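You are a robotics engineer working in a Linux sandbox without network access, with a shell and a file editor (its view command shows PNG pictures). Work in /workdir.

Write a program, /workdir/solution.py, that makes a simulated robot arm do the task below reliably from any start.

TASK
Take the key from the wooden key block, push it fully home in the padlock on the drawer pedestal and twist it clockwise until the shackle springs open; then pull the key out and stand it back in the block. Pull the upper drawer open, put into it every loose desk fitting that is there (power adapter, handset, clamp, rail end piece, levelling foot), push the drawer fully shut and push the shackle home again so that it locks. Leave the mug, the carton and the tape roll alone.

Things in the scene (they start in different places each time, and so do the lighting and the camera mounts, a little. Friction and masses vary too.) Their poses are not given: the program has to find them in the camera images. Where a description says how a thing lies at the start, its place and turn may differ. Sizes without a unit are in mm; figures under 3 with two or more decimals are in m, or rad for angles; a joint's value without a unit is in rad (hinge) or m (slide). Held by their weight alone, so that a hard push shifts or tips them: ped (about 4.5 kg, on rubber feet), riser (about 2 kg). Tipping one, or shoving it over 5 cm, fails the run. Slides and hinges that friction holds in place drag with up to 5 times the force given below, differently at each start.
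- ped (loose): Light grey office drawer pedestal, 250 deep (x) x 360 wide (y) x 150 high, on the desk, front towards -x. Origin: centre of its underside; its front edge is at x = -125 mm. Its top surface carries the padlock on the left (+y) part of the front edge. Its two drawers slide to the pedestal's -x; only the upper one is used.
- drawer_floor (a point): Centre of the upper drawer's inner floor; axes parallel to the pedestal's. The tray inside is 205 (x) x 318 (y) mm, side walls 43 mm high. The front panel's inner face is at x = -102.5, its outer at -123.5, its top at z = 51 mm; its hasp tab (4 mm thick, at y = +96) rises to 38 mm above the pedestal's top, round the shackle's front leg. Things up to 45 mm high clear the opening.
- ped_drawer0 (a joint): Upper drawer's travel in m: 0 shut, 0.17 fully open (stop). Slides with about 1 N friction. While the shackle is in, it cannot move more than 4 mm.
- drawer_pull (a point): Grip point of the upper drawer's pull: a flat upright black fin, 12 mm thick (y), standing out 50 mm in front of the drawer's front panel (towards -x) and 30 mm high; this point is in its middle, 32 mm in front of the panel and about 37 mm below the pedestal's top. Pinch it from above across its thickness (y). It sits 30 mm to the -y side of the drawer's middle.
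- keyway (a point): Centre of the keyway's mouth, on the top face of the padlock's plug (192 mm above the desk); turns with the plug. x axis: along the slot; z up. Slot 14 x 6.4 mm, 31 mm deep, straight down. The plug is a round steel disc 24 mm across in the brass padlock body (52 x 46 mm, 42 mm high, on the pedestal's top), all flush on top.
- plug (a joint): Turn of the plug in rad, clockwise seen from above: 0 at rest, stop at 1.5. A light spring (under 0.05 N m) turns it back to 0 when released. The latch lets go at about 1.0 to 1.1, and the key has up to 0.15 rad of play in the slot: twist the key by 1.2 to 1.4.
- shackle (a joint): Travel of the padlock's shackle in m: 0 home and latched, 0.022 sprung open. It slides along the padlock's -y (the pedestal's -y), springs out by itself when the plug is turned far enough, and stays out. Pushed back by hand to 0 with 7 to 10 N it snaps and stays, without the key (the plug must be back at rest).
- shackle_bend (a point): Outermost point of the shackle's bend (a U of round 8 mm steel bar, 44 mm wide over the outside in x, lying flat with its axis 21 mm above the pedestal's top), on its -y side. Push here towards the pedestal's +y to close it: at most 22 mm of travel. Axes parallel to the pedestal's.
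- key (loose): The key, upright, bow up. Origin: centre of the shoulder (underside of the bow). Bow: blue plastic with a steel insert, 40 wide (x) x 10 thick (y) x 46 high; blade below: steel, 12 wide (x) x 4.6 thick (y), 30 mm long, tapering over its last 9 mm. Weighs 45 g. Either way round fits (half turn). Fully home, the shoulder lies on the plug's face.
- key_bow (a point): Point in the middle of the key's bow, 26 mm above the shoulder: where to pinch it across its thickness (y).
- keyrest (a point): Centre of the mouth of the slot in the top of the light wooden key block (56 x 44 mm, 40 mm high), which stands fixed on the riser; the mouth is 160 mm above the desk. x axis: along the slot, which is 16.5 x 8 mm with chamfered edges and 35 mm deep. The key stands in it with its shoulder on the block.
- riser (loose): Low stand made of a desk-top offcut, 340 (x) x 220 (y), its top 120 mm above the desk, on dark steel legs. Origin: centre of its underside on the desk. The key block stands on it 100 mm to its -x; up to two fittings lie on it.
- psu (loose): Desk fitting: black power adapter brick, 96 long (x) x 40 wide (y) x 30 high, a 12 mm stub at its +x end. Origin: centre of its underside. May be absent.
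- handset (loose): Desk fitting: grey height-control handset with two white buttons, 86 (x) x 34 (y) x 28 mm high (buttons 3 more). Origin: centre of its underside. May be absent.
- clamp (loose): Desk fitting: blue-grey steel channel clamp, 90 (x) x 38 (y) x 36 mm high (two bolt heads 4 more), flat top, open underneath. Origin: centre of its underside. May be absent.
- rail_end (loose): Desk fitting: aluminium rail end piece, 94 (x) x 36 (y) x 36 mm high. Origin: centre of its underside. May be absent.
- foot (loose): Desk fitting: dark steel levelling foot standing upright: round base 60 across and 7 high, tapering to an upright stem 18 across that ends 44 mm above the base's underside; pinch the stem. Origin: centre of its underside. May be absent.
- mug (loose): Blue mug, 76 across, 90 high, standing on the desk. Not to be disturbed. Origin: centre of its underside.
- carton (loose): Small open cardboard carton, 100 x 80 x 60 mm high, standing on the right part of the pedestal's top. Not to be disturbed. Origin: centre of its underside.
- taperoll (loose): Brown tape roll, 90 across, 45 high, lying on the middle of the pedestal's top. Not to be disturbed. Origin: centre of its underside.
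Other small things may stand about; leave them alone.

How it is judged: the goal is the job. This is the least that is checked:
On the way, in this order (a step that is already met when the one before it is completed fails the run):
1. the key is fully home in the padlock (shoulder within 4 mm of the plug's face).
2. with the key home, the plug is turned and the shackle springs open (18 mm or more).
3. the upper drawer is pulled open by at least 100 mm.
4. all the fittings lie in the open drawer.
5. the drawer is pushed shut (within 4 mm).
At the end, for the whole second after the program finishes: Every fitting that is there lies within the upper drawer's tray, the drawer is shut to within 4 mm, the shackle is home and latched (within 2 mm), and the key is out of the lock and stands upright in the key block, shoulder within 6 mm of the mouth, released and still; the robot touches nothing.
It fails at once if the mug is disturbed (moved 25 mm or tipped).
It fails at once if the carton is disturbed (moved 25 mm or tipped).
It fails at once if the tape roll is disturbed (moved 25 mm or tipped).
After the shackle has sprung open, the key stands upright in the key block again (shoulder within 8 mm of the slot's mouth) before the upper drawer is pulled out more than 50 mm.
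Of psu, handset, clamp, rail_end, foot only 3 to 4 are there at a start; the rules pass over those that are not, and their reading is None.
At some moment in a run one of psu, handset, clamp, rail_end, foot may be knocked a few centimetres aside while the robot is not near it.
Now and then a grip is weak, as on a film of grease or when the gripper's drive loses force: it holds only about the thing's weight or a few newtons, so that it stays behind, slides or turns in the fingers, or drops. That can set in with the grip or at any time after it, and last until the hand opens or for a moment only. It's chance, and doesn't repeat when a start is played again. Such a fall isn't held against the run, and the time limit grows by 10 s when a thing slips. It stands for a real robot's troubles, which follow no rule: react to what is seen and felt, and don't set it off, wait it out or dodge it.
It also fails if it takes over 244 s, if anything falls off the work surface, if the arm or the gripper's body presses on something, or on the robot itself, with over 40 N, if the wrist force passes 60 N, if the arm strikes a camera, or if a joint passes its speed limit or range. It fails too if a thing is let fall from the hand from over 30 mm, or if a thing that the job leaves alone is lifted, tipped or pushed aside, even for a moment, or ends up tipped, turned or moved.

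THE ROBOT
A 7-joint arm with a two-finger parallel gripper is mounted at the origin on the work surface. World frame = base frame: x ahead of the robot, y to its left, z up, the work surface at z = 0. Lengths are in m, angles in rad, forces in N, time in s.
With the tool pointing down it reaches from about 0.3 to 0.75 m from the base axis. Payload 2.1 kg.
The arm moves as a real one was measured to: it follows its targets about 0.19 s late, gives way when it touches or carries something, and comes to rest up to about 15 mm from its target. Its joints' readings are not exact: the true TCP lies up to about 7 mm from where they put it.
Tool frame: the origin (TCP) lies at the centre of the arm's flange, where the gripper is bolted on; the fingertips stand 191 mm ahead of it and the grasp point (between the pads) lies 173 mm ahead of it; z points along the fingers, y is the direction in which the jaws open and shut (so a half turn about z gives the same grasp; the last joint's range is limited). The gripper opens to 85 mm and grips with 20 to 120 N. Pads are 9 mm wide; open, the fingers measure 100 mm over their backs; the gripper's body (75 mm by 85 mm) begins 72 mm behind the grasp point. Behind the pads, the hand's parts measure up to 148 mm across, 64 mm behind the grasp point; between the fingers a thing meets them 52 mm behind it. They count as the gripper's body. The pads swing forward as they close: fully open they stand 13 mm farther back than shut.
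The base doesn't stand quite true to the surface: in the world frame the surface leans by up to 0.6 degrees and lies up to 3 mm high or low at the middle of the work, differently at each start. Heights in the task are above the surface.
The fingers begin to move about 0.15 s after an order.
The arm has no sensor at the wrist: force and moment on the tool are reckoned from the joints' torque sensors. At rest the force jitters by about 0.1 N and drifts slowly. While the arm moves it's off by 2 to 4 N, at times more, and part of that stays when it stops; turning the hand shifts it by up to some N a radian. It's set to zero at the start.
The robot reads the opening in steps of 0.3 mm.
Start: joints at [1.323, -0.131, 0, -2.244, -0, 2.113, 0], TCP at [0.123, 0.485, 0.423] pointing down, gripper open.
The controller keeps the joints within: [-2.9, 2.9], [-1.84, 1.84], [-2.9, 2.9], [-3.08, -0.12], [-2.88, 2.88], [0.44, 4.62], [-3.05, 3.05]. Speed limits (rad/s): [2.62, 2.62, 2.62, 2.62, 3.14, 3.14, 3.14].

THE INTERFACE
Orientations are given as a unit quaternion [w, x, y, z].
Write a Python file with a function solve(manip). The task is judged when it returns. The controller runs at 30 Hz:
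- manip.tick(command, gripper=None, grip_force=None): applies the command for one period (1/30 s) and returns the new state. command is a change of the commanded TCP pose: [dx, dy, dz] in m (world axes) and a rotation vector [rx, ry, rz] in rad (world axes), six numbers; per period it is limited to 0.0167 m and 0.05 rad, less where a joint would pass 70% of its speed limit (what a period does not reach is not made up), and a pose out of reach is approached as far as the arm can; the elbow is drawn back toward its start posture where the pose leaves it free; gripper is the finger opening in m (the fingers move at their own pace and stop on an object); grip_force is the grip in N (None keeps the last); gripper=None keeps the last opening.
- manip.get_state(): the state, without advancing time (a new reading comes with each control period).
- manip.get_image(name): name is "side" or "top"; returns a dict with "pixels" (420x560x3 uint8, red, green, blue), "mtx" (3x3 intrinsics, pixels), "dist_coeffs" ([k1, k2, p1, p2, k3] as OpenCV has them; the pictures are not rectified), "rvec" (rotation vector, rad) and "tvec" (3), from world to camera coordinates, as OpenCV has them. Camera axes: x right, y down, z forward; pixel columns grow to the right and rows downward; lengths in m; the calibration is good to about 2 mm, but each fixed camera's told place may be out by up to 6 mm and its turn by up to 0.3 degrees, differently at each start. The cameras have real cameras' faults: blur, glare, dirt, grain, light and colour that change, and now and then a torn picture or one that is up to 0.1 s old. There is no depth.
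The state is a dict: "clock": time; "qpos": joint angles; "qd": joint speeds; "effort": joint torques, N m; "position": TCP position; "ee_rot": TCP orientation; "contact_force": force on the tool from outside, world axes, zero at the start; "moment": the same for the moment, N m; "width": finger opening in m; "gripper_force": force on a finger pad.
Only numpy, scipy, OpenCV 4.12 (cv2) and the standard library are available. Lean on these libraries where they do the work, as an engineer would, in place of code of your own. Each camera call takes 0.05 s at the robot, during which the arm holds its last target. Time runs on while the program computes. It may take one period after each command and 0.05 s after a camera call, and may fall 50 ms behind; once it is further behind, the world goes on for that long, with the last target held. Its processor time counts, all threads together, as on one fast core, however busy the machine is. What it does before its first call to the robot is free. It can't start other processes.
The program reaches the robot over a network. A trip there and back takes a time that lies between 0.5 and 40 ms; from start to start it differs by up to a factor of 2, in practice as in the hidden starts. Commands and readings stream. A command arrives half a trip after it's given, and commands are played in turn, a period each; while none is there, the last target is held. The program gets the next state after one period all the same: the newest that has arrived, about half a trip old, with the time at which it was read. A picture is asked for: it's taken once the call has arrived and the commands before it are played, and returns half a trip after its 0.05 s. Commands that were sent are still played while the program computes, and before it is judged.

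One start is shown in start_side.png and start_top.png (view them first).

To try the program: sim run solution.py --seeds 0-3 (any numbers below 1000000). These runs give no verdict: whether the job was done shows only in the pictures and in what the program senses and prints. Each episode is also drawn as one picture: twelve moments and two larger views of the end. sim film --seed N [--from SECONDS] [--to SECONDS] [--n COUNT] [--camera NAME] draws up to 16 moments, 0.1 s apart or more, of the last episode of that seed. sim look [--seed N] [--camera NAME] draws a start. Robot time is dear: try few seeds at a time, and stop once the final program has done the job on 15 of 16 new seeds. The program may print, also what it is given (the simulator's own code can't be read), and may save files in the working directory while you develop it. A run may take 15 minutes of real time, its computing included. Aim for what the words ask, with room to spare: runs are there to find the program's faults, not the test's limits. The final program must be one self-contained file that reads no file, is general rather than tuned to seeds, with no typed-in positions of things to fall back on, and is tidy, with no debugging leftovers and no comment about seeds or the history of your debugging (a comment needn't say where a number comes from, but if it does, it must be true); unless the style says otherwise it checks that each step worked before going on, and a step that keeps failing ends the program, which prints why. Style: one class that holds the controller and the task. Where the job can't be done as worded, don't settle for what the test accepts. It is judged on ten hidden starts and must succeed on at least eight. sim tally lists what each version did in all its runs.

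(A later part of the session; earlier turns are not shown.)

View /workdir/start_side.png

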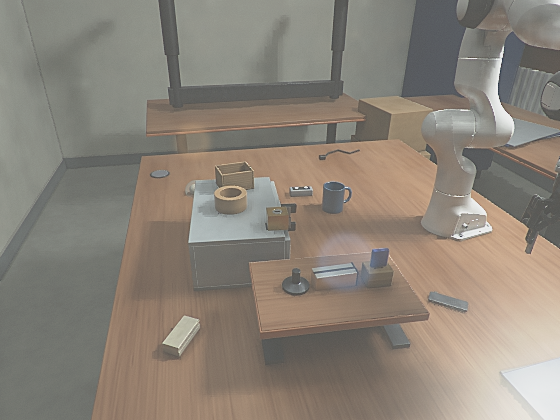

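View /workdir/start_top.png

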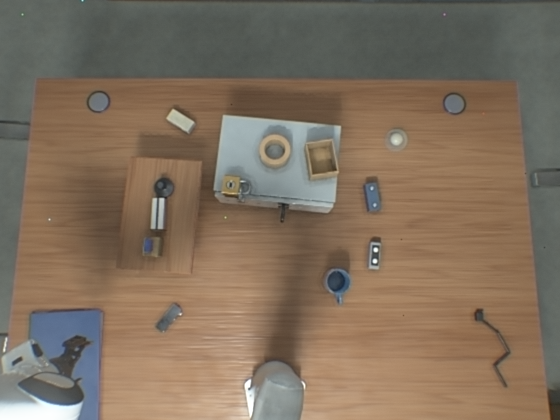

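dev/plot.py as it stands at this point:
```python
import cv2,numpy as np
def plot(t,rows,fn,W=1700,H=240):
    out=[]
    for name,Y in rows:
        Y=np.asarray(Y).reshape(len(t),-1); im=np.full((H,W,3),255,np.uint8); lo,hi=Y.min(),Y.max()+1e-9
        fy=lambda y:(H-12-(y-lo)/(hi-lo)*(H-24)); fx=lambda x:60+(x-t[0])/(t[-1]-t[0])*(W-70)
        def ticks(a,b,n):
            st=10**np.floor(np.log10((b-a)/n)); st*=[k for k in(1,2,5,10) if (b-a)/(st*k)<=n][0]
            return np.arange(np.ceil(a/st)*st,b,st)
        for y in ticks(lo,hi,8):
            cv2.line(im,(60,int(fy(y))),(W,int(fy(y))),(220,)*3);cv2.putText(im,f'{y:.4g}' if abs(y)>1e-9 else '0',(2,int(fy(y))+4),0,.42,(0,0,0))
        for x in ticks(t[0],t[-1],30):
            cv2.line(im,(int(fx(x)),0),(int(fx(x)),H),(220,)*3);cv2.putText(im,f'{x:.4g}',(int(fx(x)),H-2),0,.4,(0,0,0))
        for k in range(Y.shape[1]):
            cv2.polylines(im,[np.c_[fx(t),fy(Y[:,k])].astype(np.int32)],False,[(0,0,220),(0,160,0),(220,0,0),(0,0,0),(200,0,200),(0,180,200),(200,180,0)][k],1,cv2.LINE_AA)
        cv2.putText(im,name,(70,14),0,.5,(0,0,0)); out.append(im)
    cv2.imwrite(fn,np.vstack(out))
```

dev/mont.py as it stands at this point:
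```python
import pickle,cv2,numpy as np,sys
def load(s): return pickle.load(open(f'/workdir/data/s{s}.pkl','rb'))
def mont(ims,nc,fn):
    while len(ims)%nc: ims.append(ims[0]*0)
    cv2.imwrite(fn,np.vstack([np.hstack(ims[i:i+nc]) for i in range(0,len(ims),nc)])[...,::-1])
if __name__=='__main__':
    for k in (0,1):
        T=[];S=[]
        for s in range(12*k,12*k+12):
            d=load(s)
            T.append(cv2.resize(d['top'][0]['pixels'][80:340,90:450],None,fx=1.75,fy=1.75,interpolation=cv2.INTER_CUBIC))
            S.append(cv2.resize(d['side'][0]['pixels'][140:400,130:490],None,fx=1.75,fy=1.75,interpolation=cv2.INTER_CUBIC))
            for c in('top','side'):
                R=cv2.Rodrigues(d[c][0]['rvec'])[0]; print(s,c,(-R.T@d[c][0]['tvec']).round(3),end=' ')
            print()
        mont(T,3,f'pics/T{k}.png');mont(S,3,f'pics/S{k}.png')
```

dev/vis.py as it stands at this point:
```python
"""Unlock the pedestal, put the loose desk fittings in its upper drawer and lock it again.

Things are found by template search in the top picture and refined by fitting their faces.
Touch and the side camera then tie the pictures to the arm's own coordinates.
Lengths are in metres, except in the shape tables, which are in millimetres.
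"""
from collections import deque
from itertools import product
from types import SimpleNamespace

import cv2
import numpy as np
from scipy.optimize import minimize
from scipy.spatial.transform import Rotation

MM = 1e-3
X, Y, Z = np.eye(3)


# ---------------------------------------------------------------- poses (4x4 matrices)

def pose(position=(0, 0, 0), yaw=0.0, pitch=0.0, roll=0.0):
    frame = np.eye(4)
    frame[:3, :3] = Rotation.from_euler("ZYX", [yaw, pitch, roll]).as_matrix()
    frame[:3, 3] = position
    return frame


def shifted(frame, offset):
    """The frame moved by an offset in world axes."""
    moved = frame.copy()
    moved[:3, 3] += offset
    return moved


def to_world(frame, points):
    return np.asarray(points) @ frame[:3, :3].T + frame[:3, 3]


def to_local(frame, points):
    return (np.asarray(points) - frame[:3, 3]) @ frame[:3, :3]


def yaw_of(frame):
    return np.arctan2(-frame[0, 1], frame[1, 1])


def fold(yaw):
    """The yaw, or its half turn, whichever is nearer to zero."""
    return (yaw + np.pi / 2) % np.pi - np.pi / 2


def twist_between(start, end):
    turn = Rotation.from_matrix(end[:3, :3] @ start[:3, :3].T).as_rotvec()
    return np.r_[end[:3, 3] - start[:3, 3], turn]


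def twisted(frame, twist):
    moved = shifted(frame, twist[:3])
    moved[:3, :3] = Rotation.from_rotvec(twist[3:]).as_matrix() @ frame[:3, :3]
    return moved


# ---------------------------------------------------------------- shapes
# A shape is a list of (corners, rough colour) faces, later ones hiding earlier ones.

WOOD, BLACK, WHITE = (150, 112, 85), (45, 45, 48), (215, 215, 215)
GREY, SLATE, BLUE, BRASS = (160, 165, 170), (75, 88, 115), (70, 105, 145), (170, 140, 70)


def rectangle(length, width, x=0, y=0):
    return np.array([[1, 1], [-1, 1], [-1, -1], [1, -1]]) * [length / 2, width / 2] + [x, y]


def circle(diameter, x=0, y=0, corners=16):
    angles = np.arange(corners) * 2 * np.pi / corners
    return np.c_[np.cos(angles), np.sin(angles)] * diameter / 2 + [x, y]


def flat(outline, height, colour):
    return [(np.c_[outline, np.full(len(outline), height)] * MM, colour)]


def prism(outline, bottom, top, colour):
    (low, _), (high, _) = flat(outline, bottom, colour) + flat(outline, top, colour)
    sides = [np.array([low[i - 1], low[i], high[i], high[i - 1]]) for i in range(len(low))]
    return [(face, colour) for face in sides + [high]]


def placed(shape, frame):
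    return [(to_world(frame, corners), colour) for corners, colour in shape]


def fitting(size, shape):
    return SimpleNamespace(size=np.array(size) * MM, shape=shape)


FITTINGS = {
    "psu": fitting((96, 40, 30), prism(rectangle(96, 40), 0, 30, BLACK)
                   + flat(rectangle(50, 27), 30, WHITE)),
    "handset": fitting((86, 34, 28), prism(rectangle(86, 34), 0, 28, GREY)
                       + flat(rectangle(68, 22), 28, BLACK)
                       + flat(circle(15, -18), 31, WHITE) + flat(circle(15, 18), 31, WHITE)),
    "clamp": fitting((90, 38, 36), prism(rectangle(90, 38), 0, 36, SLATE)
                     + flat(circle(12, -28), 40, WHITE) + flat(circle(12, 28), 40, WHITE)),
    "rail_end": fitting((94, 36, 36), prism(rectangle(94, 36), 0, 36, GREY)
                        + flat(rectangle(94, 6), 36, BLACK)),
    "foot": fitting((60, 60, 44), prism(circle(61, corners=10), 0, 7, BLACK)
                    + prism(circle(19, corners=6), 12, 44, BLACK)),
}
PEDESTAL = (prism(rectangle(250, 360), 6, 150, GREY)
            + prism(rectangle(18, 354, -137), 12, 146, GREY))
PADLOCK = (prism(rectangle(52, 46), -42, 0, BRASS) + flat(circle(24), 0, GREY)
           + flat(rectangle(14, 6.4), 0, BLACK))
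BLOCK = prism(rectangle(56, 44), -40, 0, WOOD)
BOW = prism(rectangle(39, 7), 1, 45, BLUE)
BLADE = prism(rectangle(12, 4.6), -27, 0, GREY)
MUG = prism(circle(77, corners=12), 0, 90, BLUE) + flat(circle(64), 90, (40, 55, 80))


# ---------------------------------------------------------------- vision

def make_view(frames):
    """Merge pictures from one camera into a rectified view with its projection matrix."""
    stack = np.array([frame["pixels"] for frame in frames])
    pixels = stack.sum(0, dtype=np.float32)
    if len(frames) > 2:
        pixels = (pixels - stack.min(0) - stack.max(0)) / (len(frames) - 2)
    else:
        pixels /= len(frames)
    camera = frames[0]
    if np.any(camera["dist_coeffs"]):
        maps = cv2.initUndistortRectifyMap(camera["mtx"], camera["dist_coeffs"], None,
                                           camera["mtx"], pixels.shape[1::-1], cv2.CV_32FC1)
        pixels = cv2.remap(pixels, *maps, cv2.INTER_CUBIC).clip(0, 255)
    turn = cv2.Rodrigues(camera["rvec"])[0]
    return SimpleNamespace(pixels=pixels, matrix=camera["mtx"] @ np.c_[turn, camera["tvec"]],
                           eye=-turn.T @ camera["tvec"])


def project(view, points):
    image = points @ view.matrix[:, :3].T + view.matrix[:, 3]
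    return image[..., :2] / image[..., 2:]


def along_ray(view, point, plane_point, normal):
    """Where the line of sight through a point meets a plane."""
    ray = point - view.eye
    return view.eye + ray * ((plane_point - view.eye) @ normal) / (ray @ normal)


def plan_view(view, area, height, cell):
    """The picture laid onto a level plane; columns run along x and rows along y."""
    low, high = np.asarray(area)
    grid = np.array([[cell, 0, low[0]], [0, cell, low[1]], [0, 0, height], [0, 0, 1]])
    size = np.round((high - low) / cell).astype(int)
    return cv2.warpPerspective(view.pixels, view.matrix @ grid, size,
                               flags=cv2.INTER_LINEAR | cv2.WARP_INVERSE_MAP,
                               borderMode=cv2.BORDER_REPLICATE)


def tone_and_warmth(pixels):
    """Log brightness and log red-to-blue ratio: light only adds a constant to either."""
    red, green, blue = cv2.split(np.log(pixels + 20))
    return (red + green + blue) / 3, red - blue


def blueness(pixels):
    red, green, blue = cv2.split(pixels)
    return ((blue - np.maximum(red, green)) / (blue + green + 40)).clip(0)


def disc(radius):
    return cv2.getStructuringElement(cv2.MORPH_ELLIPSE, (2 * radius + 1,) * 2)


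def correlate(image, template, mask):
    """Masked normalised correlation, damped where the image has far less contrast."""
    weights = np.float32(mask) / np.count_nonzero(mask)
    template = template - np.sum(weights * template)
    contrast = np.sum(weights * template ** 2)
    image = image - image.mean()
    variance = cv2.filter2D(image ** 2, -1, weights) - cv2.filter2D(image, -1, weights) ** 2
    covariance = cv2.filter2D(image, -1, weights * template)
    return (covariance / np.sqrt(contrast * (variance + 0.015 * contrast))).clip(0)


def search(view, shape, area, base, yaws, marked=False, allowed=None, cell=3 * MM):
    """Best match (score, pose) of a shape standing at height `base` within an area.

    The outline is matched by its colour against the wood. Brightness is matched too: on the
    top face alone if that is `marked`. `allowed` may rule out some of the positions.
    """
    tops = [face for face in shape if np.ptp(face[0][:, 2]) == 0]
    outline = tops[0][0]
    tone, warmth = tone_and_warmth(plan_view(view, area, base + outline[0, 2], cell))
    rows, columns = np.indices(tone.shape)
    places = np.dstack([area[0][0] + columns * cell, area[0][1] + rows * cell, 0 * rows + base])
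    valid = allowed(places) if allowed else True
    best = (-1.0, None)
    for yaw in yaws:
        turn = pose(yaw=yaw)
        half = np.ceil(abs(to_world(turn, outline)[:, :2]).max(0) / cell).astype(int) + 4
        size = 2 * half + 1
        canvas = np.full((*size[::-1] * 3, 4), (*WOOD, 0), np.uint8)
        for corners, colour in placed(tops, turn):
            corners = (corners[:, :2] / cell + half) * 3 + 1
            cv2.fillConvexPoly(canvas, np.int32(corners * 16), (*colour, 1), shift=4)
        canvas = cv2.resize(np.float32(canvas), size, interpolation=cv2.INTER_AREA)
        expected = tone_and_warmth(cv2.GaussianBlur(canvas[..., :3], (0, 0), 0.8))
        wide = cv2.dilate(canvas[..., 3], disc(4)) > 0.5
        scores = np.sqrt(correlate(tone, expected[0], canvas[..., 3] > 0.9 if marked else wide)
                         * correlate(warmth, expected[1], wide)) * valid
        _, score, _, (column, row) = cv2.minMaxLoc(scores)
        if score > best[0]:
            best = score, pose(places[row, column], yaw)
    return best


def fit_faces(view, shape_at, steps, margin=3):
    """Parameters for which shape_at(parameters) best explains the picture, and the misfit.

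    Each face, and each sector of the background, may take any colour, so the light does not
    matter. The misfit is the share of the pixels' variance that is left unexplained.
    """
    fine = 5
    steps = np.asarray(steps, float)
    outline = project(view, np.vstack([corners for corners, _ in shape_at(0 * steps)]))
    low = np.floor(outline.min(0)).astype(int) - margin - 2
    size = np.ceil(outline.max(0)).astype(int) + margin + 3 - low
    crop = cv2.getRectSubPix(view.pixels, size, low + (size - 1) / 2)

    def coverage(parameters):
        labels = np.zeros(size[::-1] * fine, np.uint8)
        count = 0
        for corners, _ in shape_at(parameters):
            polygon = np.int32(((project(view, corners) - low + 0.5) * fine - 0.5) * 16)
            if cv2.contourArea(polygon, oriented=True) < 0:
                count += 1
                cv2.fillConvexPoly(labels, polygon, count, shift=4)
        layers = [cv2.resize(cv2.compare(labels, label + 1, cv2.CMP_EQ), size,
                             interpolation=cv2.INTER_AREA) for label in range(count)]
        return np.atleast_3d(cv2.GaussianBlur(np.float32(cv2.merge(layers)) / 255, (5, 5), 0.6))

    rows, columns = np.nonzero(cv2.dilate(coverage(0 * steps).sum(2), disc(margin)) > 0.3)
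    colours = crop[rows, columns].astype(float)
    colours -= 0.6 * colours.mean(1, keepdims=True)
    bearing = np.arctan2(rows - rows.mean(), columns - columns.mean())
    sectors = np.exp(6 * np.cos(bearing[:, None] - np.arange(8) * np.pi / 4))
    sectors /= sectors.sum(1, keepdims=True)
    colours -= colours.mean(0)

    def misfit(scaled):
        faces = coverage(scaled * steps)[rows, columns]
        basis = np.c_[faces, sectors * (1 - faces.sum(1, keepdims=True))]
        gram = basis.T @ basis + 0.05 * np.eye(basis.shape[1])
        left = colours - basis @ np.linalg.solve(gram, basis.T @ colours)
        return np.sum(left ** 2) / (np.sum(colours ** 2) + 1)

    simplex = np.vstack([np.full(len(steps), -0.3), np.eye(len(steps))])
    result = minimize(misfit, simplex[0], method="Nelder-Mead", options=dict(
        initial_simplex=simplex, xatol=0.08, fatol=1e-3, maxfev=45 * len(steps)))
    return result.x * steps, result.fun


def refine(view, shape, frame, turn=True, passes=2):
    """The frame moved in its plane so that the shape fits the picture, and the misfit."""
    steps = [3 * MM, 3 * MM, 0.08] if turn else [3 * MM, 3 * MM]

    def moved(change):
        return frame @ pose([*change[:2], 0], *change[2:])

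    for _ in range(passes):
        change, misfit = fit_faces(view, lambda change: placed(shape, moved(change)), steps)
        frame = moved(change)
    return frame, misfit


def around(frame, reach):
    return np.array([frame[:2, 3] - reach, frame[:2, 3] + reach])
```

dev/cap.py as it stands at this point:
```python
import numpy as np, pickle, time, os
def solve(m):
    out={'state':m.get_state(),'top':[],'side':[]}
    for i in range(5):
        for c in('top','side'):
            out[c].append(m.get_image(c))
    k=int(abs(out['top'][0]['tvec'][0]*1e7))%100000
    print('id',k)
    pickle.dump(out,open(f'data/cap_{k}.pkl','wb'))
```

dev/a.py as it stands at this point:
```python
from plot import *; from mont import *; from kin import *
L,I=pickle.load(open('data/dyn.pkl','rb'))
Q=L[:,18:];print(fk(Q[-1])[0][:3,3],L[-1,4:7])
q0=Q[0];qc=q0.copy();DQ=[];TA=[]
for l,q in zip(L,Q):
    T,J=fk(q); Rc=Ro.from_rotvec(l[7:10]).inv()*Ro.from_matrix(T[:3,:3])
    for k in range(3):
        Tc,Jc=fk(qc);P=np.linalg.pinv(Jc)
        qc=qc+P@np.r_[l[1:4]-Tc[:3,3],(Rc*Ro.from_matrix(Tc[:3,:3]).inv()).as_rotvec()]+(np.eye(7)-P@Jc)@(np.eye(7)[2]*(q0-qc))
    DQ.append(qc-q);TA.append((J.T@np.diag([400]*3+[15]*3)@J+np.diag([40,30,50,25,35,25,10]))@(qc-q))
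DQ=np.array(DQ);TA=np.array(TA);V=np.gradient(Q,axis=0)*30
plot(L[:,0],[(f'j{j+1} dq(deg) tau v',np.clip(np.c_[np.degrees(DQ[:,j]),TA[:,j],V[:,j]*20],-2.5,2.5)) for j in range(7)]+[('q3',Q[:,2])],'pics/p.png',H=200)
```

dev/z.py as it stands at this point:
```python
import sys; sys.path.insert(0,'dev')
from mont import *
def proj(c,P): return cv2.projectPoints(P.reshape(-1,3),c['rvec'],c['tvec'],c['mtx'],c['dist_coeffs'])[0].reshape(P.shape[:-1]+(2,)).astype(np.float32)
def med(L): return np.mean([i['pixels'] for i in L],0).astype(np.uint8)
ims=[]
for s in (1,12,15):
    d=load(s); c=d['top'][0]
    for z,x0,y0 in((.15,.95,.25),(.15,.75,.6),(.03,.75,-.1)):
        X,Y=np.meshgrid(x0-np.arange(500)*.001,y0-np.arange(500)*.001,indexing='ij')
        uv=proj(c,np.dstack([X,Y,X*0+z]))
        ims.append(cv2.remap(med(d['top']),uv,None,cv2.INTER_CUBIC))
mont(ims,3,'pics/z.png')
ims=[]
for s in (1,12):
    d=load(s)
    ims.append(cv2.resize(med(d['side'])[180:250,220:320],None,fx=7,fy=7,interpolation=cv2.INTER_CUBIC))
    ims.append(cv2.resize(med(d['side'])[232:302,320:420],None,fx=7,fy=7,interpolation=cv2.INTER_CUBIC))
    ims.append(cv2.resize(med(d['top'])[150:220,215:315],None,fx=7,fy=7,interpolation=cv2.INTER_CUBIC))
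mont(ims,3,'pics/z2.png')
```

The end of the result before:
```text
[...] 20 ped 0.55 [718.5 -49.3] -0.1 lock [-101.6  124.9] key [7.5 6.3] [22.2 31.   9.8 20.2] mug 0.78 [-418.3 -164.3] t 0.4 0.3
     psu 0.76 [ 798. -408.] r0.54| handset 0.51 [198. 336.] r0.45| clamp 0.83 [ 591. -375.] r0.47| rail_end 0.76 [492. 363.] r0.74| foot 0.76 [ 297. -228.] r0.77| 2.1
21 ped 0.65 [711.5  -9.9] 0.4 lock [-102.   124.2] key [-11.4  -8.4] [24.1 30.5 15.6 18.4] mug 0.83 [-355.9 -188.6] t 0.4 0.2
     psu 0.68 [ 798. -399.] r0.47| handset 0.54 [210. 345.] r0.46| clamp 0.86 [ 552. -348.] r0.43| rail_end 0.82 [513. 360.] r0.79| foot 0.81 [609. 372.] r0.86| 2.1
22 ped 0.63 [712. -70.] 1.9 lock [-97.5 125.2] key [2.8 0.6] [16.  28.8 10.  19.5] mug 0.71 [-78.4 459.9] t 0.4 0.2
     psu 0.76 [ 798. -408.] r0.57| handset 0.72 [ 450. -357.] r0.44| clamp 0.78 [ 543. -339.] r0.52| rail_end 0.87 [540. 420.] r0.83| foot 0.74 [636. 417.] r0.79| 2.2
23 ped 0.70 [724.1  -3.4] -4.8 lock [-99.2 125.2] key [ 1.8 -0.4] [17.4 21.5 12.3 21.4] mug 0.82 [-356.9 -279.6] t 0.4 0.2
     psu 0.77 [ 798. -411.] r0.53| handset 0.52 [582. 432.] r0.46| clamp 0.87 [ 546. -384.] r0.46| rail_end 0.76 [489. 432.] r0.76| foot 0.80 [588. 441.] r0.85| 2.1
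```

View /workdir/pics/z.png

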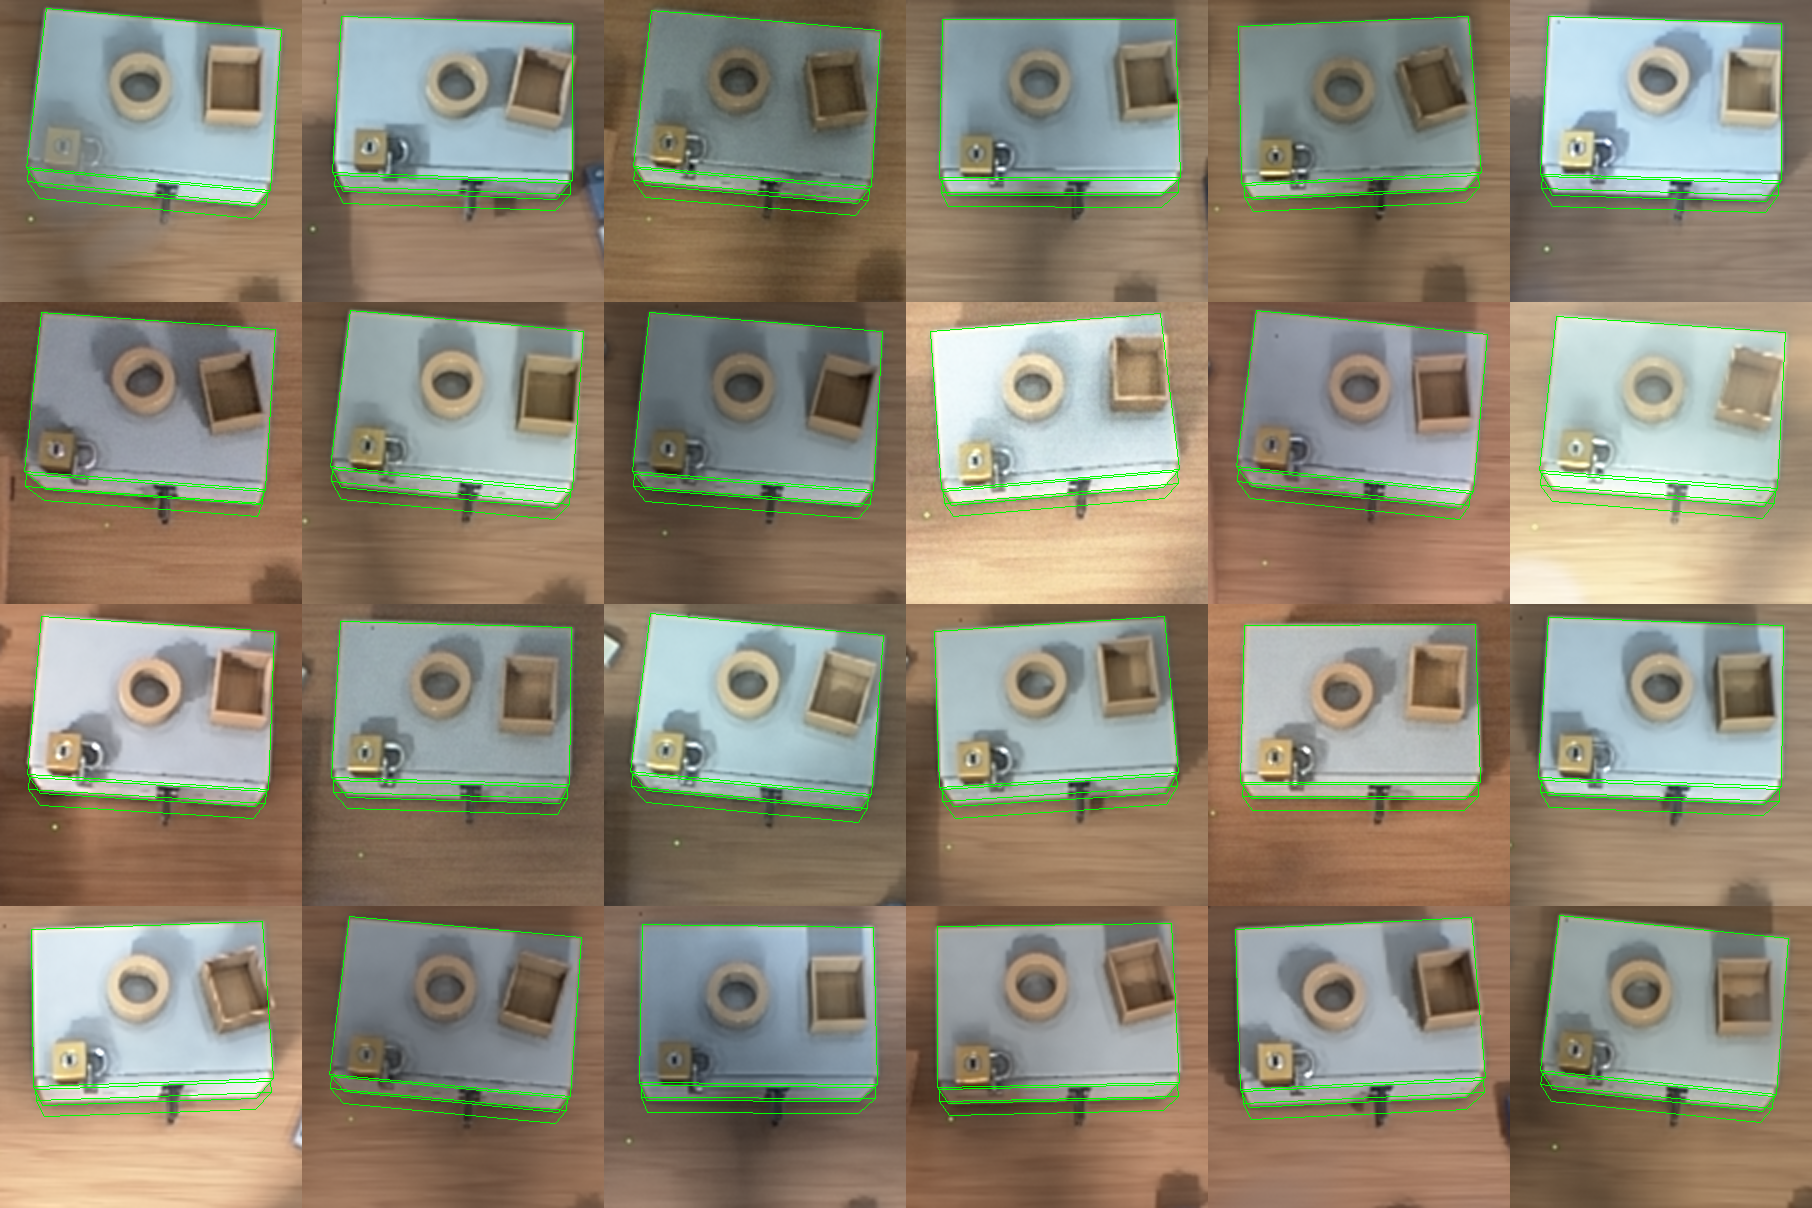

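```bash
cd /workdir; python3 - <<'E'
s=open('dev/vis.py').read()
s=s.replace('''PEDESTAL = (prism(rectangle(250, 360), 6, 150, GREY)
            + prism(rectangle(18, 354, -137), 12, 146, GREY))''','PEDESTAL = prism(rectangle(250, 360), 8, 150, GREY)')
s=s.replace('''        scores = np.sqrt(correlate(tone, expected[0], canvas[..., 3] > 0.9 if marked else wide)
                         * correlate(warmth, expected[1], wide)) * valid''','''        scores = (0.35 * correlate(tone, expected[0], canvas[..., 3] > 0.9 if marked else wide)
                  + 0.65 * correlate(warmth, expected[1], wide)) * valid''')
open('dev/vis.py','w').write(s)
E
cat > dev/arm.py <<'E'


# ---------------------------------------------------------------- arm model

PERIOD = 1 / 30
LAG_TICKS = 6
# Modified Denavit-Hartenberg rows: a, d, sin(alpha).
LINKS = [(0, 0.333, 0), (0, 0, -1), (0, 0.316, 1), (0.0825, 0, 1), (-0.0825, 0.384, -1),
         (0, 0, 1), (0.088, 0.107, 1)]
TASK_STIFFNESS = np.diag([400, 400, 400, 15, 15, 15])
JOINT_STIFFNESS = np.diag([40, 30, 50, 25, 35, 25, 10])
JOINT_FRICTION = np.array([0.9, 1.05, 0.7, 0.8, 0.75, 0.78, 0.33])
# The hand frame lies between the shut fingertips: z towards the wrist, jaws along y.
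HAND_IN_FLANGE = pose([0, 0, 0.191], roll=np.pi)
FLANGE_IN_HAND = np.linalg.inv(HAND_IN_FLANGE)


def jacobian(joints, point):
    frame, axes, origins = np.eye(4), [], []
    for (a, d, sin_a), cos_q, sin_q in zip(LINKS, np.cos(joints), np.sin(joints)):
        cos_a = 1 - abs(sin_a)
        frame = frame @ [[cos_q, -sin_q, 0, a], [sin_q * cos_a, cos_q * cos_a, -sin_a, -d * sin_a],
                         [sin_q * sin_a, cos_q * sin_a, cos_a, d * cos_a], [0, 0, 0, 1]]
        axes.append(frame[:3, 2])
        origins.append(frame[:3, 3])
    return np.c_[np.cross(axes, point - origins), axes].T


class DeskJob:
    """The arm's controller and the task. A step that keeps failing raises RuntimeError."""

    def __init__(self, manip):
        self.manip = manip
        self.forces = deque(maxlen=10)
        self.read(manip.get_state())
        self.command = self.hand @ FLANGE_IN_HAND
        self.targets = deque([self.hand] * (LAG_TICKS + 1), maxlen=LAG_TICKS + 1)
        self.trim = np.zeros(6)
        self.assist = np.zeros(7)
        self.breakaway = np.zeros(7)
        self.opening, self.grip_force = 0.085, 60

    # ------------------------------------------------------------ controller

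    def read(self, state):
        self.state = state
        flange = pose(state["position"])
        flange[:3, :3] = Rotation.from_quat(state["ee_rot"], scalar_first=True).as_matrix()
        self.hand = flange @ HAND_IN_FLANGE
        self.width = state["width"]
        self.forces.append(np.array(state["contact_force"]))
        self.jacobian = jacobian(state["qpos"], self.hand[:3, 3])
        self.velocity = self.jacobian[:3] @ state["qd"]

    @property
    def target(self):
        return self.targets[-1]

    def force(self, ticks=3):
        return np.mean(list(self.forces)[-ticks:], axis=0)

    def say(self, message):
        print(f"[{self.state['clock']:5.1f} s] {message}")

    def step(self, target, stiff=True):
        """One period towards a hand pose. When stiff, joint friction and sag are made up for."""
        planned = twist_between(self.target, target) / PERIOD
        self.targets.append(target)
        inverse = np.linalg.pinv(self.jacobian)
        speeds = np.asarray(self.state["qd"])
        urge = np.zeros(7)
        if stiff:
            error = twist_between(self.hand, self.targets[0])
            due = twist_between(self.targets[0], self.targets[1]) / PERIOD
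            urge = (inverse @ error + 0.13 * (inverse @ due - speeds)) / 0.0026
            stuck = np.exp(-abs(speeds) / 0.012)
            self.breakaway = (self.breakaway + 1.7 * PERIOD * urge.clip(-1, 1) * stuck).clip(-1, 1)
            calm = 1 / (1 + np.sum((due / np.repeat([0.08, 0.3], 3)) ** 2))
            bound = np.repeat([0.003, 0.01], 3)
            self.trim += 1.2 * PERIOD * calm * error.clip(-bound, bound)
        else:
            self.breakaway *= 0.9
        self.assist += 0.75 * ((inverse @ planned / 0.008 + urge).clip(-1, 1) - self.assist)
        at_flange = self.jacobian.copy()
        at_flange[:3] += np.cross(at_flange[3:].T, self.state["position"] - self.hand[:3, 3]).T
        stiffness = at_flange.T @ TASK_STIFFNESS @ at_flange + JOINT_STIFFNESS
        torque = JOINT_FRICTION * (self.assist + self.breakaway)
        offset = self.trim + self.jacobian @ np.linalg.solve(stiffness, torque)
        change = twist_between(self.command, twisted(target, offset) @ FLANGE_IN_HAND)
        # Stay below the controller's own limits, so that the commanded pose remains known.
        change /= max(1, np.linalg.norm(change[:3]) / 0.016, np.linalg.norm(change[3:]) / 0.048,
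                      abs(inverse @ change).max() / 0.05)
        self.command = twisted(self.command, change)
        self.read(self.manip.tick(change, self.opening, self.grip_force))

    def hold(self, seconds, stiff=True):
        for _ in range(round(seconds / PERIOD)):
            self.step(self.target, stiff)

    def stay(self):
        """Take the present pose as the target."""
        self.targets.extend([self.hand] * len(self.targets))

    def settle(self, tolerance=1 * MM, patience=1.5):
        for _ in range(round(patience / PERIOD)):
            self.step(self.target)
            error = twist_between(self.hand, self.target) * np.repeat([1, 0.1], 3)
            if np.linalg.norm(error) < tolerance and np.linalg.norm(self.velocity) < 5 * tolerance:
                break

    def move(self, goal, speed=0.25, tool=np.eye(4), touch=None, stiff=True, turn_speed=0.9):
        """Take a frame carried by the hand straight to a goal; False if something blocks it.

        With `touch`, the move is at constant speed and ends when that force holds it up.
        """
        start, to_hand = self.target @ tool, np.linalg.inv(tool)
        twist = twist_between(start, goal)
        distance, angle = np.linalg.norm(twist[:3]), np.linalg.norm(twist[3:])
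        heading = twist[:3] / max(distance, 1e-9)
        seconds = max(distance / speed, angle / turn_speed, 2.4 * distance ** 0.5, angle ** 0.5)
        ticks = int(seconds / PERIOD) + 1
        tare = self.force(10)
        for tick in range(1, ticks + 1 + (LAG_TICKS + 2 if touch else 0)):
            share = min(tick / ticks, 1)
            if not touch:
                share = share ** 2 * (3 - 2 * share)
            self.step(twisted(start, share * twist) @ to_hand, stiff)
            resistance = (tare - self.force()) @ heading
            stalled = tick > LAG_TICKS + 2 and self.velocity @ heading < 0.25 * speed
            if resistance > (touch or 12) + 7 or (touch and stalled and resistance > touch):
                self.stay()
                return False
        return True

    def set_opening(self, opening):
        self.opening = opening
        for _ in range(30):
            self.step(self.target, stiff=False)
            if abs(self.width - opening) < 2 * MM:
                break
E
cat > dev/dbg.py <<'E'

import pickle as _pk, traceback as _tb
np.set_printoptions(precision=1,suppress=True,linewidth=200)
_L=[];_V=[];_F=[]
_step=DeskJob.step
def _s(self,t,stiff=True):
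    _step(self,t,stiff);s=self.state
    _L.append(np.r_[s['clock'],self.hand[:3,3],twist_between(self.targets[0],self.hand),s['contact_force'],s['moment'],s['width'],s['gripper_force'],yaw_of(self.hand),self.trim[:3]])
DeskJob.step=_s
_mv=make_view
def make_view(fr):
    v=_mv(fr);v.t=_L[-1][0] if _L else 0;v.hand=_J[0].hand;v.width=_J[0].width;_V.append(v);return v
_ff=fit_faces
def fit_faces(view,shape_at,*a,**k):
    r=_ff(view,shape_at,*a,**k);_F.append((view,shape_at(r[0]),r[1]));return r
_J=[]
def solve(m):
    j=DeskJob(m);_J.append(j)
    try: j.run()
    except Exception: print(_tb.format_exc()[-700:])
    k=int(abs(_V[0].eye[0]*1e8))%1000000;print('id',k)
    _pk.dump((np.array(_L),_V,_F),open(f'data/cap_{k}.pkl','wb'))
E
cat > dev/t1.py <<'E'
    def run(self):
        def snap():
            self.settle();self.hold(.2);make_view([self.manip.get_image('side') for _ in range(3)])
        self.move(pose([.56,.48,.21],1.3));snap()
        self.set_opening(.06);snap();self.set_opening(.036);snap();self.set_opening(.0);snap()
        self.move(pose([.56,.48,.21],-.3));snap()
        self.move(pose([.41,.35,.24],0));snap()
        self.set_opening(.04);self.move(pose([.41,.35,.215],0),.03);snap()
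        self.move(pose([.63,.08,.26],0));snap();self.move(pose([.63,.08,.21],0),.03);self.hold(1)
E
cat > dev/go.sh <<'E'
#!/bin/bash
# usage: go.sh program seeds
cd /workdir; sim run $1 --seeds $2 > /tmp/o; awk '/^seed.*:/{s=$2; sub(":","",s)} /^ *id [0-9]/{print "mv data/cap_"$2".pkl data/r"s".pkl"}' /tmp/o | sh; grep -v -e '^ *id ' -e drawn -e printed: /tmp/o | sed 's/peaks (.*limit)/peaks/'
E
chmod +x dev/go.sh; cat dev/vis.py dev/arm.py dev/t1.py dev/dbg.py > dev/x.py; dev/go.sh dev/x.py 2
cat > dev/pl.py <<'E'
from plot import *; from mont import *
L,V,F=pickle.load(open(f'data/r{sys.argv[1]}.pkl','rb'))
if len(sys.argv)>2: L=L[(L[:,0]>float(sys.argv[2]))&(L[:,0]<float(sys.argv[3]))]
plot(L[:,0],[('pos-median mm',(L[:,1:4]-np.median(L[:,1:4],0))*1e3),('err mm',np.clip(L[:,4:7]*1e3,-8,8)),('rot deg',np.clip(np.degrees(L[:,7:10]),-3,3)),('F',L[:,10:13]),('M',L[:,13:16]),('w,gf,yaw',L[:,16:19]*[1e3,1,57]),('trim',L[:,19:22]*1e3)],'pics/p.png',H=190,W=1500)
E
python3 dev/pl.py 2
cat > dev/a.py <<'E'
from vis import *; from mont import *
L,V,F=pickle.load(open('data/r2.pkl','rb'));ims=[]
for k,v in enumerate(V):
    a,z=np.meshgrid(np.arange(-90,90,.4)*MM,np.arange(150,-30,-.4)*MM)
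    P=np.dstack([0*a,a,z]) if k<4 else np.dstack([a,0*a+v.width/2+.007,z])
    im=cv2.remap(v.pixels,np.float32(project(v,to_world(v.hand,P))),None,cv2.INTER_CUBIC).clip(0,255).astype(np.uint8)
    im[::25,::25]=(0,255,0);im[1::25,::25]=(0,255,0);im[375,::3]=255;im[::3,225]=255;ims.append(im)
mont(ims,4,'pics/z.png')
E
python3 dev/a.py
```

View /workdir/pics/z.png

View /workdir/pics/p.png

```text
seed 2: ran (21.22 s)
  peaks: {'wrist_N': 1.39, 'joint_speed': 0.43}
1 run
```

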